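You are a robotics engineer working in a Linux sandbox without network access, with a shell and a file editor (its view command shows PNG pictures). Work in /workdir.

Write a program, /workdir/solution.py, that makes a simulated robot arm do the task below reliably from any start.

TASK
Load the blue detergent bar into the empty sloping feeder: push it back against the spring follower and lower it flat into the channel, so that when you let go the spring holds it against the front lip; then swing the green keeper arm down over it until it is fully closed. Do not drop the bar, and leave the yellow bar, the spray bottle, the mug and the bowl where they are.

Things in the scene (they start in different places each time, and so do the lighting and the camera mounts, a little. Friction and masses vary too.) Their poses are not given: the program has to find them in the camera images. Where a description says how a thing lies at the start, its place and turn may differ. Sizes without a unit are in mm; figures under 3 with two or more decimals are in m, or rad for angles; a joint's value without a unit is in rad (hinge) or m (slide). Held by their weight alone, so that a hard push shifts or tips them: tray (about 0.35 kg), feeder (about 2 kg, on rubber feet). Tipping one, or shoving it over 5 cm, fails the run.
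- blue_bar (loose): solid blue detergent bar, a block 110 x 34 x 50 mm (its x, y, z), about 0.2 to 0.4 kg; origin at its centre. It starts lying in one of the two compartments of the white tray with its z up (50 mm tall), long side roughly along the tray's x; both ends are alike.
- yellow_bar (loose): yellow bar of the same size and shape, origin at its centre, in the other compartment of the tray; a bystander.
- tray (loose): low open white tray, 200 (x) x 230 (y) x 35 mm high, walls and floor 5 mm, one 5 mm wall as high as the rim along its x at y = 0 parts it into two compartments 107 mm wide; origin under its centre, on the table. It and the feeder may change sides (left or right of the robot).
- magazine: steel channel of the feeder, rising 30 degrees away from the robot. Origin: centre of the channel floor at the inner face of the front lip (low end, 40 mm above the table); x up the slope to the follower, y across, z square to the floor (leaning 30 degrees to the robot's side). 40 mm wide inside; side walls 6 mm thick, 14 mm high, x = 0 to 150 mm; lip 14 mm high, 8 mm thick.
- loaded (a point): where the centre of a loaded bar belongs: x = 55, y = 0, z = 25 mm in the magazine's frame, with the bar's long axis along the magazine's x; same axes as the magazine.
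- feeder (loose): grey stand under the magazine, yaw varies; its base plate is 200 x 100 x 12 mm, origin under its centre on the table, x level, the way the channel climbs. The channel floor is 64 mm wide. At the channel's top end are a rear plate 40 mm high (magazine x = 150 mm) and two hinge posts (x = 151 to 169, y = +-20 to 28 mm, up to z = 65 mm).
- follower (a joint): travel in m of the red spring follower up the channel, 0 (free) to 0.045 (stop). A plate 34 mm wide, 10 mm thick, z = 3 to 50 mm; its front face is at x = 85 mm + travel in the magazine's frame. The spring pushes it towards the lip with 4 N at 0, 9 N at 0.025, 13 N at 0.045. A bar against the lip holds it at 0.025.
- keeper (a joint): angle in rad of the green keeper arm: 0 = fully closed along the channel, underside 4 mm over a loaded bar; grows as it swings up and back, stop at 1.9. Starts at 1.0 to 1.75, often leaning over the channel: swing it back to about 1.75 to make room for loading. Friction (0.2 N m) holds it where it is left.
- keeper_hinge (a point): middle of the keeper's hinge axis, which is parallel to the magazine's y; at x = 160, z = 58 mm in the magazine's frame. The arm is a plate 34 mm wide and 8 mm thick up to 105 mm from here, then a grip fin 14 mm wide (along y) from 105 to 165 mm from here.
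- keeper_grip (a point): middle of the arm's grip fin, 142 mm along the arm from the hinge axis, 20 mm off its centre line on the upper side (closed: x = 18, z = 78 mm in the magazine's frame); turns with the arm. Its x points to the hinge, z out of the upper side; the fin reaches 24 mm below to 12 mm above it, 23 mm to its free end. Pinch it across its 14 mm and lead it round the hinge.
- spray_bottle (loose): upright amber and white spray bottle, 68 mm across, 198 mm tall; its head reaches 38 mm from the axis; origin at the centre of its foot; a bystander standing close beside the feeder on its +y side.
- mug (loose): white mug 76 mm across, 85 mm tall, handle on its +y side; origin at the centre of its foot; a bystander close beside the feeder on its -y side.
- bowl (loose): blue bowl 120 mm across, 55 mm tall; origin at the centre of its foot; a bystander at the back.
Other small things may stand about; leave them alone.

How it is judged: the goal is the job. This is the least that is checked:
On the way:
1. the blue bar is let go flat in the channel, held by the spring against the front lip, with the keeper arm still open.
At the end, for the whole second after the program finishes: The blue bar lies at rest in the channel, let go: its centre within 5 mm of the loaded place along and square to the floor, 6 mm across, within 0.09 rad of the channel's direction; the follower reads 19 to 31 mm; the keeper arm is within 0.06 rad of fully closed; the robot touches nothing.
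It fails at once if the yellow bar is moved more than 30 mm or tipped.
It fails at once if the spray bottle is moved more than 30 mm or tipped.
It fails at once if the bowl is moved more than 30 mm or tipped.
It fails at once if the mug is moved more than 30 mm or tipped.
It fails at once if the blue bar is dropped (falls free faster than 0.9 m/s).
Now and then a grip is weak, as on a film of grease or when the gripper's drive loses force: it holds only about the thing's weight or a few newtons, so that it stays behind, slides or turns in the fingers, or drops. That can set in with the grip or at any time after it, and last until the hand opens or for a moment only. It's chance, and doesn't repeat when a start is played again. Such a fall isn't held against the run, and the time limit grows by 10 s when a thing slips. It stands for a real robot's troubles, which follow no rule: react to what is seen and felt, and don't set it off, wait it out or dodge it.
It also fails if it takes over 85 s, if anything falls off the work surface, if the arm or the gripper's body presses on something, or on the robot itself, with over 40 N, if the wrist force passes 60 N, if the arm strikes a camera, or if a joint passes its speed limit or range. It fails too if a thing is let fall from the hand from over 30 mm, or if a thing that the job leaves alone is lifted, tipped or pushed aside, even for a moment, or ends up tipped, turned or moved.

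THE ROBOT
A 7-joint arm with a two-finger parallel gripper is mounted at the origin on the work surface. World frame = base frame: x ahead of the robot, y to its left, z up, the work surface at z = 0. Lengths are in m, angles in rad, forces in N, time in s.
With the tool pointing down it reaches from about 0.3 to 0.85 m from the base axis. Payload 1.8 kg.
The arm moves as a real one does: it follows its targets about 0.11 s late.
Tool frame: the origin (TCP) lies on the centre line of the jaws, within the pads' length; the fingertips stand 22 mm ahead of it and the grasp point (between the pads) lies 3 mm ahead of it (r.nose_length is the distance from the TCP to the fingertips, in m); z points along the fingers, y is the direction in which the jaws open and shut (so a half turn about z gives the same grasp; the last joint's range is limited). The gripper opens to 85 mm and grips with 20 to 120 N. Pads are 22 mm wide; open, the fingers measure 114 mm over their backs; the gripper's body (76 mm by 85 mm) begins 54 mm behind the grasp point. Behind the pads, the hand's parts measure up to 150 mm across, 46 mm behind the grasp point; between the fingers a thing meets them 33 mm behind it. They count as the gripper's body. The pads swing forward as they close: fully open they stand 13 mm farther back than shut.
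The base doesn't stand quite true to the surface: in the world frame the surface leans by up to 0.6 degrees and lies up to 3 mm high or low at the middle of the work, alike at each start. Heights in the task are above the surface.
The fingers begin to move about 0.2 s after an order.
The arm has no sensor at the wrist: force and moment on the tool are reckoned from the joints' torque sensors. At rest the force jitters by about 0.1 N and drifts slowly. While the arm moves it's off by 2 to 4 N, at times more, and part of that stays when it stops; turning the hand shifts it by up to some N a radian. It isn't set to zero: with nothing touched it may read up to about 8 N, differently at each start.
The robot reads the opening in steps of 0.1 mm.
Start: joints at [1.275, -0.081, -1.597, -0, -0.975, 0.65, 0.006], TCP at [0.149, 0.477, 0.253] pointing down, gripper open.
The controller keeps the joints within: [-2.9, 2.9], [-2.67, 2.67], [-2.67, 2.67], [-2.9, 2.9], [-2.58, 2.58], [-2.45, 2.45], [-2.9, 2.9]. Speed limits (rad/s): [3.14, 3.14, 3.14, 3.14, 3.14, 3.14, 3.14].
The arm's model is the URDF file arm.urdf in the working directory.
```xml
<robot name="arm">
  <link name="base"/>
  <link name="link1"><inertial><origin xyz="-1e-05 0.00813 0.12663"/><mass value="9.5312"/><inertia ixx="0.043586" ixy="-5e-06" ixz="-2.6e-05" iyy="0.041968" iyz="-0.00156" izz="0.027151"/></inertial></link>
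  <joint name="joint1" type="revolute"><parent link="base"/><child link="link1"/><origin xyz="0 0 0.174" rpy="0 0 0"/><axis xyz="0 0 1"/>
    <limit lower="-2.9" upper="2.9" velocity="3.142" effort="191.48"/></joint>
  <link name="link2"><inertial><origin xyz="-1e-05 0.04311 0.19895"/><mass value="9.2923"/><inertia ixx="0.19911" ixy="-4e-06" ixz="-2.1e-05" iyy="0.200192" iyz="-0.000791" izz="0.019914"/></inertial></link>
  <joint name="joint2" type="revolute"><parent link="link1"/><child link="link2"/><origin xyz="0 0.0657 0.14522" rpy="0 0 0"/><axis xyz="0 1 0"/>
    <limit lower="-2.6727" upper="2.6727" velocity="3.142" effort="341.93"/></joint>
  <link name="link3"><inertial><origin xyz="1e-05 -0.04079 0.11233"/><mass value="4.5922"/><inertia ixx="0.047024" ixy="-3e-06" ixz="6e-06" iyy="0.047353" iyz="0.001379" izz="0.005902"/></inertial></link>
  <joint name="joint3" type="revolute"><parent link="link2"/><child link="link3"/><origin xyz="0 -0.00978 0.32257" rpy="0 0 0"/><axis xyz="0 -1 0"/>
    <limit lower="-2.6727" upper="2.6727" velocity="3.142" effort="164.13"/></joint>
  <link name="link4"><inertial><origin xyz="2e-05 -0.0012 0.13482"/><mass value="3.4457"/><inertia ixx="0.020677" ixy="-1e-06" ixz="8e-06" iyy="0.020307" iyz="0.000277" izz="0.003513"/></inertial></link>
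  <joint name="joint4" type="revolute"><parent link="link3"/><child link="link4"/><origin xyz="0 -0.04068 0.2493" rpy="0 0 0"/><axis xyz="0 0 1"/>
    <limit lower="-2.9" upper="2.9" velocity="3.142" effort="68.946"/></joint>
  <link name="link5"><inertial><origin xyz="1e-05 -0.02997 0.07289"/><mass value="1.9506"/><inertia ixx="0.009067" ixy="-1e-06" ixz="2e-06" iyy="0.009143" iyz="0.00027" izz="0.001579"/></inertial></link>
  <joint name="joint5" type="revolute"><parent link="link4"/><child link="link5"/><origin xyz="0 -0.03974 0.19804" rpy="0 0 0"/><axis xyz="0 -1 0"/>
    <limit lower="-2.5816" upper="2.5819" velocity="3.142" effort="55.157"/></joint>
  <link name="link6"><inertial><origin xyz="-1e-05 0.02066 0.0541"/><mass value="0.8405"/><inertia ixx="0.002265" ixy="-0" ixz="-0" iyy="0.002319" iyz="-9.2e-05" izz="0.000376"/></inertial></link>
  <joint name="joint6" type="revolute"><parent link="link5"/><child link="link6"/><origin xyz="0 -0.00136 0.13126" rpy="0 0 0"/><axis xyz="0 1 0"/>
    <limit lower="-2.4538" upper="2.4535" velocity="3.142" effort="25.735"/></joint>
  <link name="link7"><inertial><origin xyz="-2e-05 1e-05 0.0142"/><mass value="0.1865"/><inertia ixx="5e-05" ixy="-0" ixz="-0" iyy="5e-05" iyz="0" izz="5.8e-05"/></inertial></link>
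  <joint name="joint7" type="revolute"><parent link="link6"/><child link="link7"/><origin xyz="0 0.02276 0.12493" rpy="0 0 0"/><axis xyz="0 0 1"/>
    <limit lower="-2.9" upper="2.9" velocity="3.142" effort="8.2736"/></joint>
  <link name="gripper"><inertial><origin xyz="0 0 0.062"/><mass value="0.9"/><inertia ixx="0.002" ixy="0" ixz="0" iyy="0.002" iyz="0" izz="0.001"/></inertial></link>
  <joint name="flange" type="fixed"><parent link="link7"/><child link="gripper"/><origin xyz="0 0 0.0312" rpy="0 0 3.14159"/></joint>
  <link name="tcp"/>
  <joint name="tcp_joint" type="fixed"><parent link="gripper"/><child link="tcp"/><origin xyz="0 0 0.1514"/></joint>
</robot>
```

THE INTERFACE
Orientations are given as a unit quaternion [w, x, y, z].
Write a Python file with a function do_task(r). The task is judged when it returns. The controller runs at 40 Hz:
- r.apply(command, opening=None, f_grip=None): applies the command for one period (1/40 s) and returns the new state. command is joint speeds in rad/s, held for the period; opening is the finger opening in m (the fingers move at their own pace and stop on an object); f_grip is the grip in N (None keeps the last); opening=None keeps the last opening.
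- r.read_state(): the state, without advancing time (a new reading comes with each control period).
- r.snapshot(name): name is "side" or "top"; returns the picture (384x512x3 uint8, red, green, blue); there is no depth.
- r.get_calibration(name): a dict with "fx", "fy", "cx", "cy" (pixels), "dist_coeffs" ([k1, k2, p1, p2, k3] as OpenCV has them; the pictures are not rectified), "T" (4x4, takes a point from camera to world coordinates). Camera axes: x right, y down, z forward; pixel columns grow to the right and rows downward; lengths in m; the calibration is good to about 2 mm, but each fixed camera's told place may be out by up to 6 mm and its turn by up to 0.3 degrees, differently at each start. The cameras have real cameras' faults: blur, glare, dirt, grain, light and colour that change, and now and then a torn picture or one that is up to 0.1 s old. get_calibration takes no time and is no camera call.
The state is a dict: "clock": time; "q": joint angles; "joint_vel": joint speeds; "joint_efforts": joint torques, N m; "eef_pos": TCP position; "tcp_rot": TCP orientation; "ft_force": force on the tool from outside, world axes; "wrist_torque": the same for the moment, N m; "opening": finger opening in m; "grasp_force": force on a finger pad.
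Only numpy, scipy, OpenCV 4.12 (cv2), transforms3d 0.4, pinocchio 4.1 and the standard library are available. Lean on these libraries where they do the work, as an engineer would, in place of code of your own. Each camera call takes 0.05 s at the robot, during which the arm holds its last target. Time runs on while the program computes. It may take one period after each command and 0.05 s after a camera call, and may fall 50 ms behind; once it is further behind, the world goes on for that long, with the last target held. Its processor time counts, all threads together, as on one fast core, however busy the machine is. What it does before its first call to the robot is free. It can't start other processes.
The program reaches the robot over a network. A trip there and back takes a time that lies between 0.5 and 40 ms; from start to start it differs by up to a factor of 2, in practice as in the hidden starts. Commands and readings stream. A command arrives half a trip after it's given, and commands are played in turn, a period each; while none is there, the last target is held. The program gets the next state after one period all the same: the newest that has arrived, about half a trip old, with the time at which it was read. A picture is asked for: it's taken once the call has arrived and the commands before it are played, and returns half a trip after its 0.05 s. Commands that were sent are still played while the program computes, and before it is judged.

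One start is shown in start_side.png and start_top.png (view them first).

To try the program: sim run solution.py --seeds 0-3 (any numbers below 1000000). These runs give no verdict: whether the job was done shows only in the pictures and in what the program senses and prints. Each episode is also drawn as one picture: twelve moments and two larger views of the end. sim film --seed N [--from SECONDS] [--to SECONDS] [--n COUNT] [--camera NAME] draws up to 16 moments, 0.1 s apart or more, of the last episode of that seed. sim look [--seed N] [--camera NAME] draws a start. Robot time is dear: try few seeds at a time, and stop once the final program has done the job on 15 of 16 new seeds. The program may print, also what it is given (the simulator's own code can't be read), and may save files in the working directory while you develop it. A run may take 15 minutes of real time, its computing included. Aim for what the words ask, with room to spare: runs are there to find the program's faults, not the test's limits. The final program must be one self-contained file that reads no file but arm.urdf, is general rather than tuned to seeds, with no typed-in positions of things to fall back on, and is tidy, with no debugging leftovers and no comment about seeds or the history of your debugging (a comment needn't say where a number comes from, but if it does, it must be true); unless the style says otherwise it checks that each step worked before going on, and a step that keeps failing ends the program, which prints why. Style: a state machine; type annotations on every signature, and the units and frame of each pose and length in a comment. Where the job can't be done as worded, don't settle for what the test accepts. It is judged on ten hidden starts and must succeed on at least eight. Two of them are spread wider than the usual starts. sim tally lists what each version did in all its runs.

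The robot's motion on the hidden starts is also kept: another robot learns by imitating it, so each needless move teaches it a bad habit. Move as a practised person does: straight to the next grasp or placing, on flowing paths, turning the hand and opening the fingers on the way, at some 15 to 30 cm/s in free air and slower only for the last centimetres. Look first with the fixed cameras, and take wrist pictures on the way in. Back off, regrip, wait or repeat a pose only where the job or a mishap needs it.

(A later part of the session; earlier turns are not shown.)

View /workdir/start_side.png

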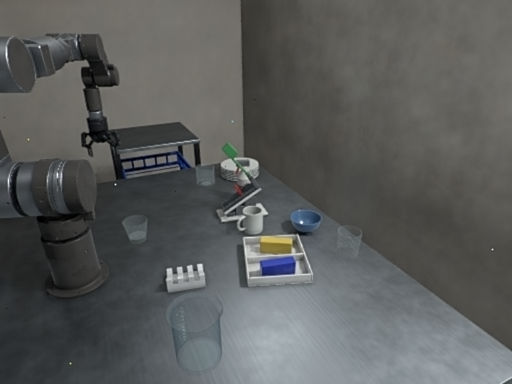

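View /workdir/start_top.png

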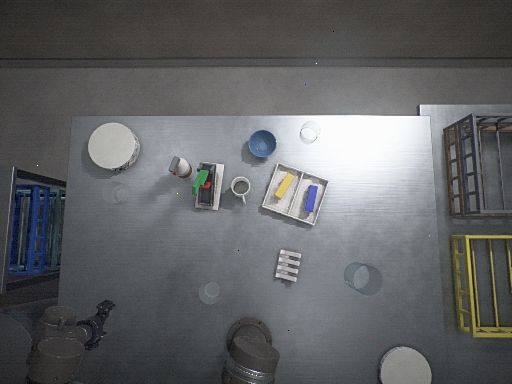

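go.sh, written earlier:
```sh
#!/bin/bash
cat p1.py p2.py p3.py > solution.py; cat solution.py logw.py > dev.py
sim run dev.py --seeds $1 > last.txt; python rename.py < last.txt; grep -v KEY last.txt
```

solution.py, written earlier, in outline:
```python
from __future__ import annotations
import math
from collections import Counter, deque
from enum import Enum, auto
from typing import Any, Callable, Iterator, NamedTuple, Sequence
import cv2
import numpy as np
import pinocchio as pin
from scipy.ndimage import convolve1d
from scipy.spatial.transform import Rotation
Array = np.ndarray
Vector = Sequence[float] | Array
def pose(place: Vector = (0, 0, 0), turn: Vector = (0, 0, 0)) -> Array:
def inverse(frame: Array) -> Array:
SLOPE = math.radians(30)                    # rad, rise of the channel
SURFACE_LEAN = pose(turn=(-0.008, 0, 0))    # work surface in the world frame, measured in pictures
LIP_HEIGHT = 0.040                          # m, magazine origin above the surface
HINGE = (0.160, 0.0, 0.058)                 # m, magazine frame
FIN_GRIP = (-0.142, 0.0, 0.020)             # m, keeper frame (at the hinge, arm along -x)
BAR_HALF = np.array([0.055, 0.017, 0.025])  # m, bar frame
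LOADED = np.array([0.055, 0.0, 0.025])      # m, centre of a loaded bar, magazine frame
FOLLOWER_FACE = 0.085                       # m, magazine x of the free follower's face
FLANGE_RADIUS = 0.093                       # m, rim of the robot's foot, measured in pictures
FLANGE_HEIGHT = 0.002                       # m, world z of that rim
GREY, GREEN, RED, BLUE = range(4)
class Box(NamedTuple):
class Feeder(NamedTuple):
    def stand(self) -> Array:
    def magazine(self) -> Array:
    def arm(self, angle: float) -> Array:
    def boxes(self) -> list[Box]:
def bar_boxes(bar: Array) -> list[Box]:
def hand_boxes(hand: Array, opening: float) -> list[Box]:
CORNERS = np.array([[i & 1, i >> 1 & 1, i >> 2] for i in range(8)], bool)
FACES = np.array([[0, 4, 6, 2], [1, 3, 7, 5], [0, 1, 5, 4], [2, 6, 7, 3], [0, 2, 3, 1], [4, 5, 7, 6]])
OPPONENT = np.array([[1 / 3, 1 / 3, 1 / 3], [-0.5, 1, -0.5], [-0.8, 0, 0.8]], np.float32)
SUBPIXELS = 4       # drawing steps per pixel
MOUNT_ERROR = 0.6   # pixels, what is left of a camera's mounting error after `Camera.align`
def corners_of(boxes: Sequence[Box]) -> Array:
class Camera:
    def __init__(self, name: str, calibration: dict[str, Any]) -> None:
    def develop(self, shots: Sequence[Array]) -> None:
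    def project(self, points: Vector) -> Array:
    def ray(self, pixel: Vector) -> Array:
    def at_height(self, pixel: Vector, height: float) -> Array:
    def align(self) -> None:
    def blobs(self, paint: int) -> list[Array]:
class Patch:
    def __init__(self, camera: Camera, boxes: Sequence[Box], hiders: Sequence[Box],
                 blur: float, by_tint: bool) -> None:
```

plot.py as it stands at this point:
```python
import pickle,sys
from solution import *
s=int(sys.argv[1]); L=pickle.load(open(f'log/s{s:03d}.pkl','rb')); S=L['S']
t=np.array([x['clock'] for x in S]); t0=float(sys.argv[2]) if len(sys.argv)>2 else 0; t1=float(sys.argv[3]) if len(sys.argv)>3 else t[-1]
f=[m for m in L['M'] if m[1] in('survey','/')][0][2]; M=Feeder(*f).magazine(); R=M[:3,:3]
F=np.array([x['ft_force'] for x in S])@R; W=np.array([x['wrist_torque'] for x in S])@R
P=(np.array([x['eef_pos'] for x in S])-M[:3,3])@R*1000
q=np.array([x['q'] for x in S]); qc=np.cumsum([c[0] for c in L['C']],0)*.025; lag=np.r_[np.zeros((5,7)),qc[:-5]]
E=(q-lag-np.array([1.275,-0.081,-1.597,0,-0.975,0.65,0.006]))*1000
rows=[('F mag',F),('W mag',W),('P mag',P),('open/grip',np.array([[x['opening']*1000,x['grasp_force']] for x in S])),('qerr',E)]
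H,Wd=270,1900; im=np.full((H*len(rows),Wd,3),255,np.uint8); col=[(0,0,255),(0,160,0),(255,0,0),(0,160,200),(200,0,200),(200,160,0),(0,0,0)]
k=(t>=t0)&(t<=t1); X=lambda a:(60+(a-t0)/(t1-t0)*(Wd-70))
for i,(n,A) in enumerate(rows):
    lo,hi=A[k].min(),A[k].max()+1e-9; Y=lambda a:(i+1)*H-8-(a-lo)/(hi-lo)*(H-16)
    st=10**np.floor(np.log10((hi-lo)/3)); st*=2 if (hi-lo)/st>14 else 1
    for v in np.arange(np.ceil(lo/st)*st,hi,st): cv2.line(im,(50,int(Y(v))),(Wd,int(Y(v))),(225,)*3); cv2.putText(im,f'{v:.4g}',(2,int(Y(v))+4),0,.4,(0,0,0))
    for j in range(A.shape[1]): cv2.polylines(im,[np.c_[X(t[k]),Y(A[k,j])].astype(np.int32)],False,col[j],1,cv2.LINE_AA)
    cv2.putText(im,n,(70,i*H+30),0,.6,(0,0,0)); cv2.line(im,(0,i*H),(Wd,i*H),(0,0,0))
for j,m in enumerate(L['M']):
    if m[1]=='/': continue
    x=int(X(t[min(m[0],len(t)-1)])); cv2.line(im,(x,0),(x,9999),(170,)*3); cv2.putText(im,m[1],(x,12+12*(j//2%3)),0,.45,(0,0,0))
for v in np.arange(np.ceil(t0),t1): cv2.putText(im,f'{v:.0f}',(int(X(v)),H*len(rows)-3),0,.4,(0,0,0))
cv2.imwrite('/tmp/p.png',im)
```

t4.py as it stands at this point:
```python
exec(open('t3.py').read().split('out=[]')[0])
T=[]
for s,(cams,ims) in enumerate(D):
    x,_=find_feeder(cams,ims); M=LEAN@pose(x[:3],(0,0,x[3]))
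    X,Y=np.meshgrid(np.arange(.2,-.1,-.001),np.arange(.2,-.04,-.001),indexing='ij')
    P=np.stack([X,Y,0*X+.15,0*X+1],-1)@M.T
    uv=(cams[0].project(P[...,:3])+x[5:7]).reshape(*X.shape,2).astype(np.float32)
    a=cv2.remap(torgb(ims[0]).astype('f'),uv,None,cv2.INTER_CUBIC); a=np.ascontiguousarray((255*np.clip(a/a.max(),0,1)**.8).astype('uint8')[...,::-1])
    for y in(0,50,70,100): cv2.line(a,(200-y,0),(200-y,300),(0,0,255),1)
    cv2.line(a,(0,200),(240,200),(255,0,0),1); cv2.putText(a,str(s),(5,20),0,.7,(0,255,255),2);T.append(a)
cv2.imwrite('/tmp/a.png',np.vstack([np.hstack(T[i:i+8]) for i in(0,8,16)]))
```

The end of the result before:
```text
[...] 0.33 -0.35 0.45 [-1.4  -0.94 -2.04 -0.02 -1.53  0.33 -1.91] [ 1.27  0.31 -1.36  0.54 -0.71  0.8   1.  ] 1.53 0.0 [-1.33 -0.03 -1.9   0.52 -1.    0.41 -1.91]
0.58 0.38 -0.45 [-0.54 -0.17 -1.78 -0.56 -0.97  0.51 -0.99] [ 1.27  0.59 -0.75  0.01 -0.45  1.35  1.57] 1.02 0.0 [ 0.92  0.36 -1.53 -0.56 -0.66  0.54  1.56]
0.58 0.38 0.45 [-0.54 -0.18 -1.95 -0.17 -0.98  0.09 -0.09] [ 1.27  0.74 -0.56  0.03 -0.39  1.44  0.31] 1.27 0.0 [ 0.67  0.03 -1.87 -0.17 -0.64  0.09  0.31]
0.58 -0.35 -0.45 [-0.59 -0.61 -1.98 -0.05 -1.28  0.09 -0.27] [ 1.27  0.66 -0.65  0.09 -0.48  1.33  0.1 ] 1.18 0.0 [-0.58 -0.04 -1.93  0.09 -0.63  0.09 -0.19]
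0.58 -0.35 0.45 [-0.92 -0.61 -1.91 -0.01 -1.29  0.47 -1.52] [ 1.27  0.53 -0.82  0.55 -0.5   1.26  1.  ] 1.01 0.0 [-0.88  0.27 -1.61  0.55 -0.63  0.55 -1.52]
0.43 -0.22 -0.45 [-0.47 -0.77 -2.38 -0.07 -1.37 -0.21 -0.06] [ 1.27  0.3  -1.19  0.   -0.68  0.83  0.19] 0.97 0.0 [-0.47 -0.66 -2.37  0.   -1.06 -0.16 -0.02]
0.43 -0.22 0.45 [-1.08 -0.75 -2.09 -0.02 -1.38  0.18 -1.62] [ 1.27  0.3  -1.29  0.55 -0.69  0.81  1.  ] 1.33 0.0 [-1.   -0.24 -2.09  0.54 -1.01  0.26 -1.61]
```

```bash
cd /workdir; ./go.sh 1,2,5,11 ; python plot.py 2
```

View /tmp/p.png

```text
seed 1: ran (21.81 s, 0.82 s of it while the program computed)
  peaks (forces smoothed over 0.04 s; joint_speed as a share of its limit): {'wrist_N': 28.42, 'joint_speed': 0.28}
  printed:
      0.8 survey>OPEN_KEEPER k=1.12 bar [ -49.4 -307.    17. ] [ -3.   29.8 -13. ]
      5.4 open_keeper>PICK k=1.75 bar [ -49.4 -307.    17. ] [ -3.   29.8 -13. ]
      9.2 pick>CARRY k=1.75 bar [ -49.4 -307.    17. ] [ -3.   29.8 -13. ]
     12.3 carry>ALIGN k=1.75 bar [ -49.4 -307.    17. ] [ -3.   29.8 -13. ]
     13.2 align>INSERT k=1.68 bar [12.9  0.4 68. ] [0. 2. 0.] slip [2.8 0.1 0.5] 0.034 agree [0.95, 0.97] yaw 0.309
    The bar did not go into the channel.
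     16.2 insert>ALIGN k=1.68 bar [12.9  0.4 68. ] [0. 2. 0.] spring 11.3 [59.1 -0.6 45.6] landed True 11.3 [58.  -0.7 38.5]
     16.9 align>INSERT k=1.68 bar [ 6.  -0.4 67.4] [-0.   3.9 -0. ] slip [-0.  -0.9  1.6] 0.101 agree [0.94, 0.97] yaw 0.311
    The bar did not go into the channel.
     19.8 insert>ALIGN k=1.68 bar [ 6.  -0.4 67.4] [-0.   3.9 -0. ] spring 9.7 [58.1  0.9 45. ] landed True 12.9 [60.2  0.7 43.5]
    The bar does not sit firmly in the fingers.
     20.5 align>REGRIP k=1.68 bar [ 9.1  0.2 67.7] [-0.1  1.9  0.1] slip [-0.2 -0.7  1.5] 0.137 agree [0.97, 0.97] yaw 0.311
    Giving up: rg.
seed 2: ran (28.97 s, 0.62 s of it while the program computed)
  peaks (forces smoothed over 0.04 s; joint_speed as a share of its limit): {'wrist_N': 38.72, 'joint_speed': 0.44}
  printed:
      0.8 survey>OPEN_KEEPER k=1.09 bar [-30.5 631.7   4.7] [ 5.9 29.7 20.3]
      6.5 open_keeper>PICK k=1.75 bar [-30.5 631.7   4.7] [ 5.9 29.7 20.3]
     11.4 pick>CARRY k=1.75 bar [-30.5 631.7   4.7] [ 5.9 29.7 20.3]
     16.4 carry>ALIGN k=1.75 bar [-30.5 631.7   4.7] [ 5.9 29.7 20.3]
     17.1 align>INSERT k=1.67 bar [14.2  1.3 68.2] [-0.2  6.3 -0.4] slip [4.1 1.1 1.2] 0.109 agree [0.99, 0.92] yaw -0.274
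     19.3 insert>RELEASE k=1.67 bar [14.2  1.3 68.2] [-0.2  6.3 -0.4] spring 10.8 [58.6  0.3 45.6] landed True 11.4 [61.9 -0.5 29.3]
    The bar is not lying in the channel.
     26.2 release>FIND_BAR k=1.67 bar [63.2  0.  28.9] [-0.  -7.1 -0. ] WALLS [10.4 10. ] centre 10.2 agree 0.97
    Giving up: fb.
seed 5: ran (9.94 s, 0.36 s of it while the program computed)
  peaks (forces smoothed over 0.04 s; joint_speed as a share of its limit): {'wrist_N': 6.07, 'joint_speed': 0.25}
  printed:
      0.8 survey>PICK k=1.66 bar [ 215.5 -572.5 -137.7] [ -4.2  29.9 -17.6]
      6.2 pick>CARRY k=1.66 bar [ 215.5 -572.5 -137.7] [ -4.2  29.9 -17.6]
    The bar slipped out of the fingers.
      7.2 carry>FIND_BAR k=1.66 bar [ 215.5 -572.5 -137.7] [ -4.2  29.9 -17.6]
    Giving up: fb.
seed 11: ran (26.62 s, 0.92 s of it while the program computed)
  peaks (forces smoothed over 0.04 s; joint_speed as a share of its limit): {'wrist_N': 28.04, 'joint_speed': 0.41}
  printed:
    The feeder or the blue bar is not to be seen.
      0.5 survey>SURVEY k=0.00 bar [-20.    0.  -34.6] [ 0.4 30.  -0.1]
      1.5 survey>PICK k=1.65 bar [-175.2  630.6   87.9] [ 7.8 29.4 27.4]
      4.7 pick>CARRY k=1.65 bar [-175.2  630.6   87.9] [ 7.8 29.4 27.4]
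      9.7 carry>ALIGN k=1.65 bar [-175.2  630.6   87.9] [ 7.8 29.4 27.4]
     10.5 align>INSERT k=1.65 bar [14.7  3.2 64.6] [0.1 2.1 0.2] slip [ 3.7  3.3 -1.9] 0.037 agree [0.83, 0.98] yaw -0.328
    The bar did not go into the channel.
     13.5 insert>ALIGN k=1.65 bar [14.7  3.2 64.6] [0.1 2.1 0.2] spring 10.4 [60.4  0.3 46.3] landed True 9.6 [62.1 -1.2 38.8]
     14.3 align>INSERT k=1.65 bar [ 6.9 -0.2 67.5] [-0.1  1.1 -0.4] slip [ 2.3  2.2 -0.5] 0.054 agree [0.9, 0.98] yaw -0.322
     16.7 insert>RELEASE k=1.65 bar [ 6.9 -0.2 67.5] [-0.1  1.1 -0.4] spring 10.8 [58.3  1.1 45.5] landed True 12.8 [60.5  0.2 26.7]
    The bar is not lying in the channel.
     23.8 release>FIND_BAR k=1.65 bar [63.5 -0.  24.4] [ 0.  -2.1 -0. ] WALLS [9.5 8.2] centre 8.8 agree 0.96
    Giving up: fb.
seed 1 drawn, picture: /workdir/pics/film_33_1.png
seed 2 drawn, picture: /workdir/pics/film_33_2.png
seed 5 drawn, picture: /workdir/pics/film_33_5.png
seed 11 drawn, picture: /workdir/pics/film_33_11.png
4 run
Traceback (most recent call last):
  File "/workdir/plot.py", line 5, in <module>
    f=[m for m in L['M'] if m[1] in('survey','/')][0][2]; M=Feeder(*f).magazine(); R=M[:3,:3]
      ~~~~~~~~~~~~~~~~~~~~~~~~~~~~~~~~~~~~~~~~~~~~~~~^^^
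IndexError: tuple index out of range
```

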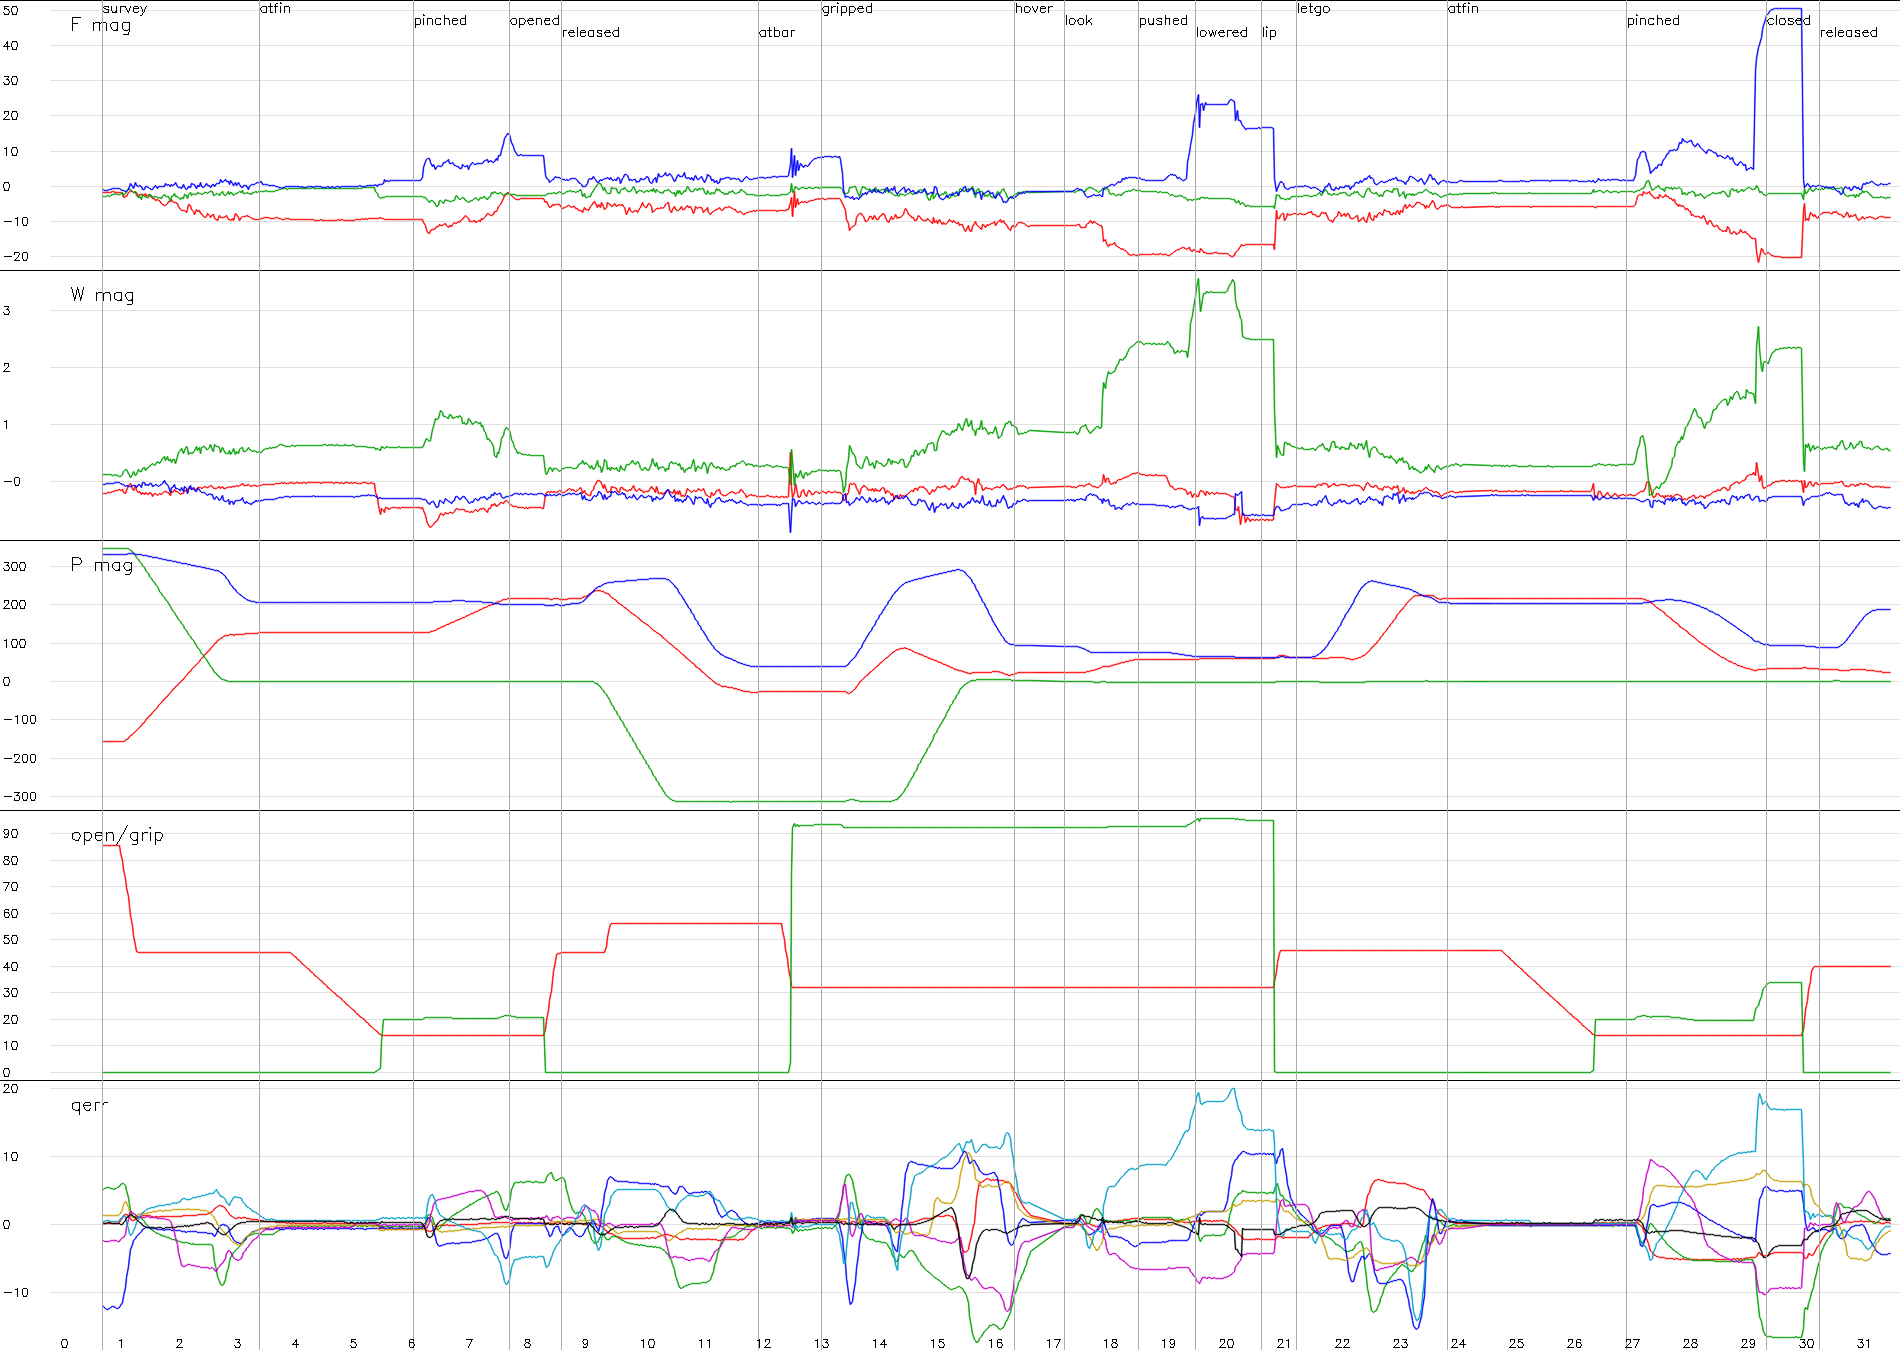

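```bash
cd /workdir; sed -i "s/f=\[m for m in L\['M'\] if m\[1\] in('survey','\/')\]\[0\]\[2\]/f=[m for m in L['M'] if m[1]=='\/' and m[2][0]][0][2]/" plot.py; python plot.py 2 4 24
cat > ov.py <<'E'
import pickle,sys
from solution import *
# overlay of the state's estimates on each look
rows=[]
for s in map(int,sys.argv[1:]):
    L=pickle.load(open(f'log/s{s:03d}.pkl','rb')); cams=[Camera(n,L['cal'][n]) for n in('top','side')]; G={}
    for k,n,im in L['I']: G.setdefault(k,{}).setdefault(n,[]).append(im)
    for j,(k,g) in enumerate(G.items()):
        for c in cams:
            if c.name in g: c.develop(g[c.name][-3:])
        if j==0:
            [c.align() for c in cams]; find_feeder(cams); continue
        m=[m for m in L['M'] if m[1]=='/' and m[0]>=k] or [m for m in L['M'] if m[1]=='/'][-1:]; m=m[0]; f=Feeder(*m[2])
        for c in cams:
            if c.name not in g: continue
            u,v=c.project((m[3][:3,3]*.7+.3*(f.magazine()@[.1,0,.05,1])[:3]) if np.linalg.norm(m[3][:3,3]-f.magazine()[:3,3])<.2 else m[3][:3,3])[0].astype(int); w=30 if c.name=='top' else 40; Z=380/(2*w)
            a=(c.picture@np.linalg.inv(OPPONENT).T)[v-w:v+w,u-w:u+w,::-1]; a=cv2.resize((255*np.clip(a/np.percentile(a,99),0,1)**.7).astype('uint8'),(380,380),interpolation=cv2.INTER_CUBIC)
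            for bs,col in((bar_boxes(m[3]),(0,255,255)),([b for b in f.boxes() if b.paint]+f.boxes()[-6:-5],(255,0,255))):
                for P in corners_of(bs):
                    for p in((c.project(P)-(u-w,v-w)+.5)*Z).astype(int): cv2.circle(a,tuple(map(int,p)),2,col,-1)
            cv2.putText(a,f'{s} t{L["S"][k-1]["clock"]:.1f}',(5,20),0,.6,(0,0,255),2); rows.append(a)
while len(rows)%5: rows.append(rows[0]*0)
cv2.imwrite('/tmp/a.png',np.vstack([np.hstack(rows[i:i+5]) for i in range(0,len(rows),5)]))
E
python ov.py 1 2 11
```

View /tmp/p.png

View /tmp/a.png

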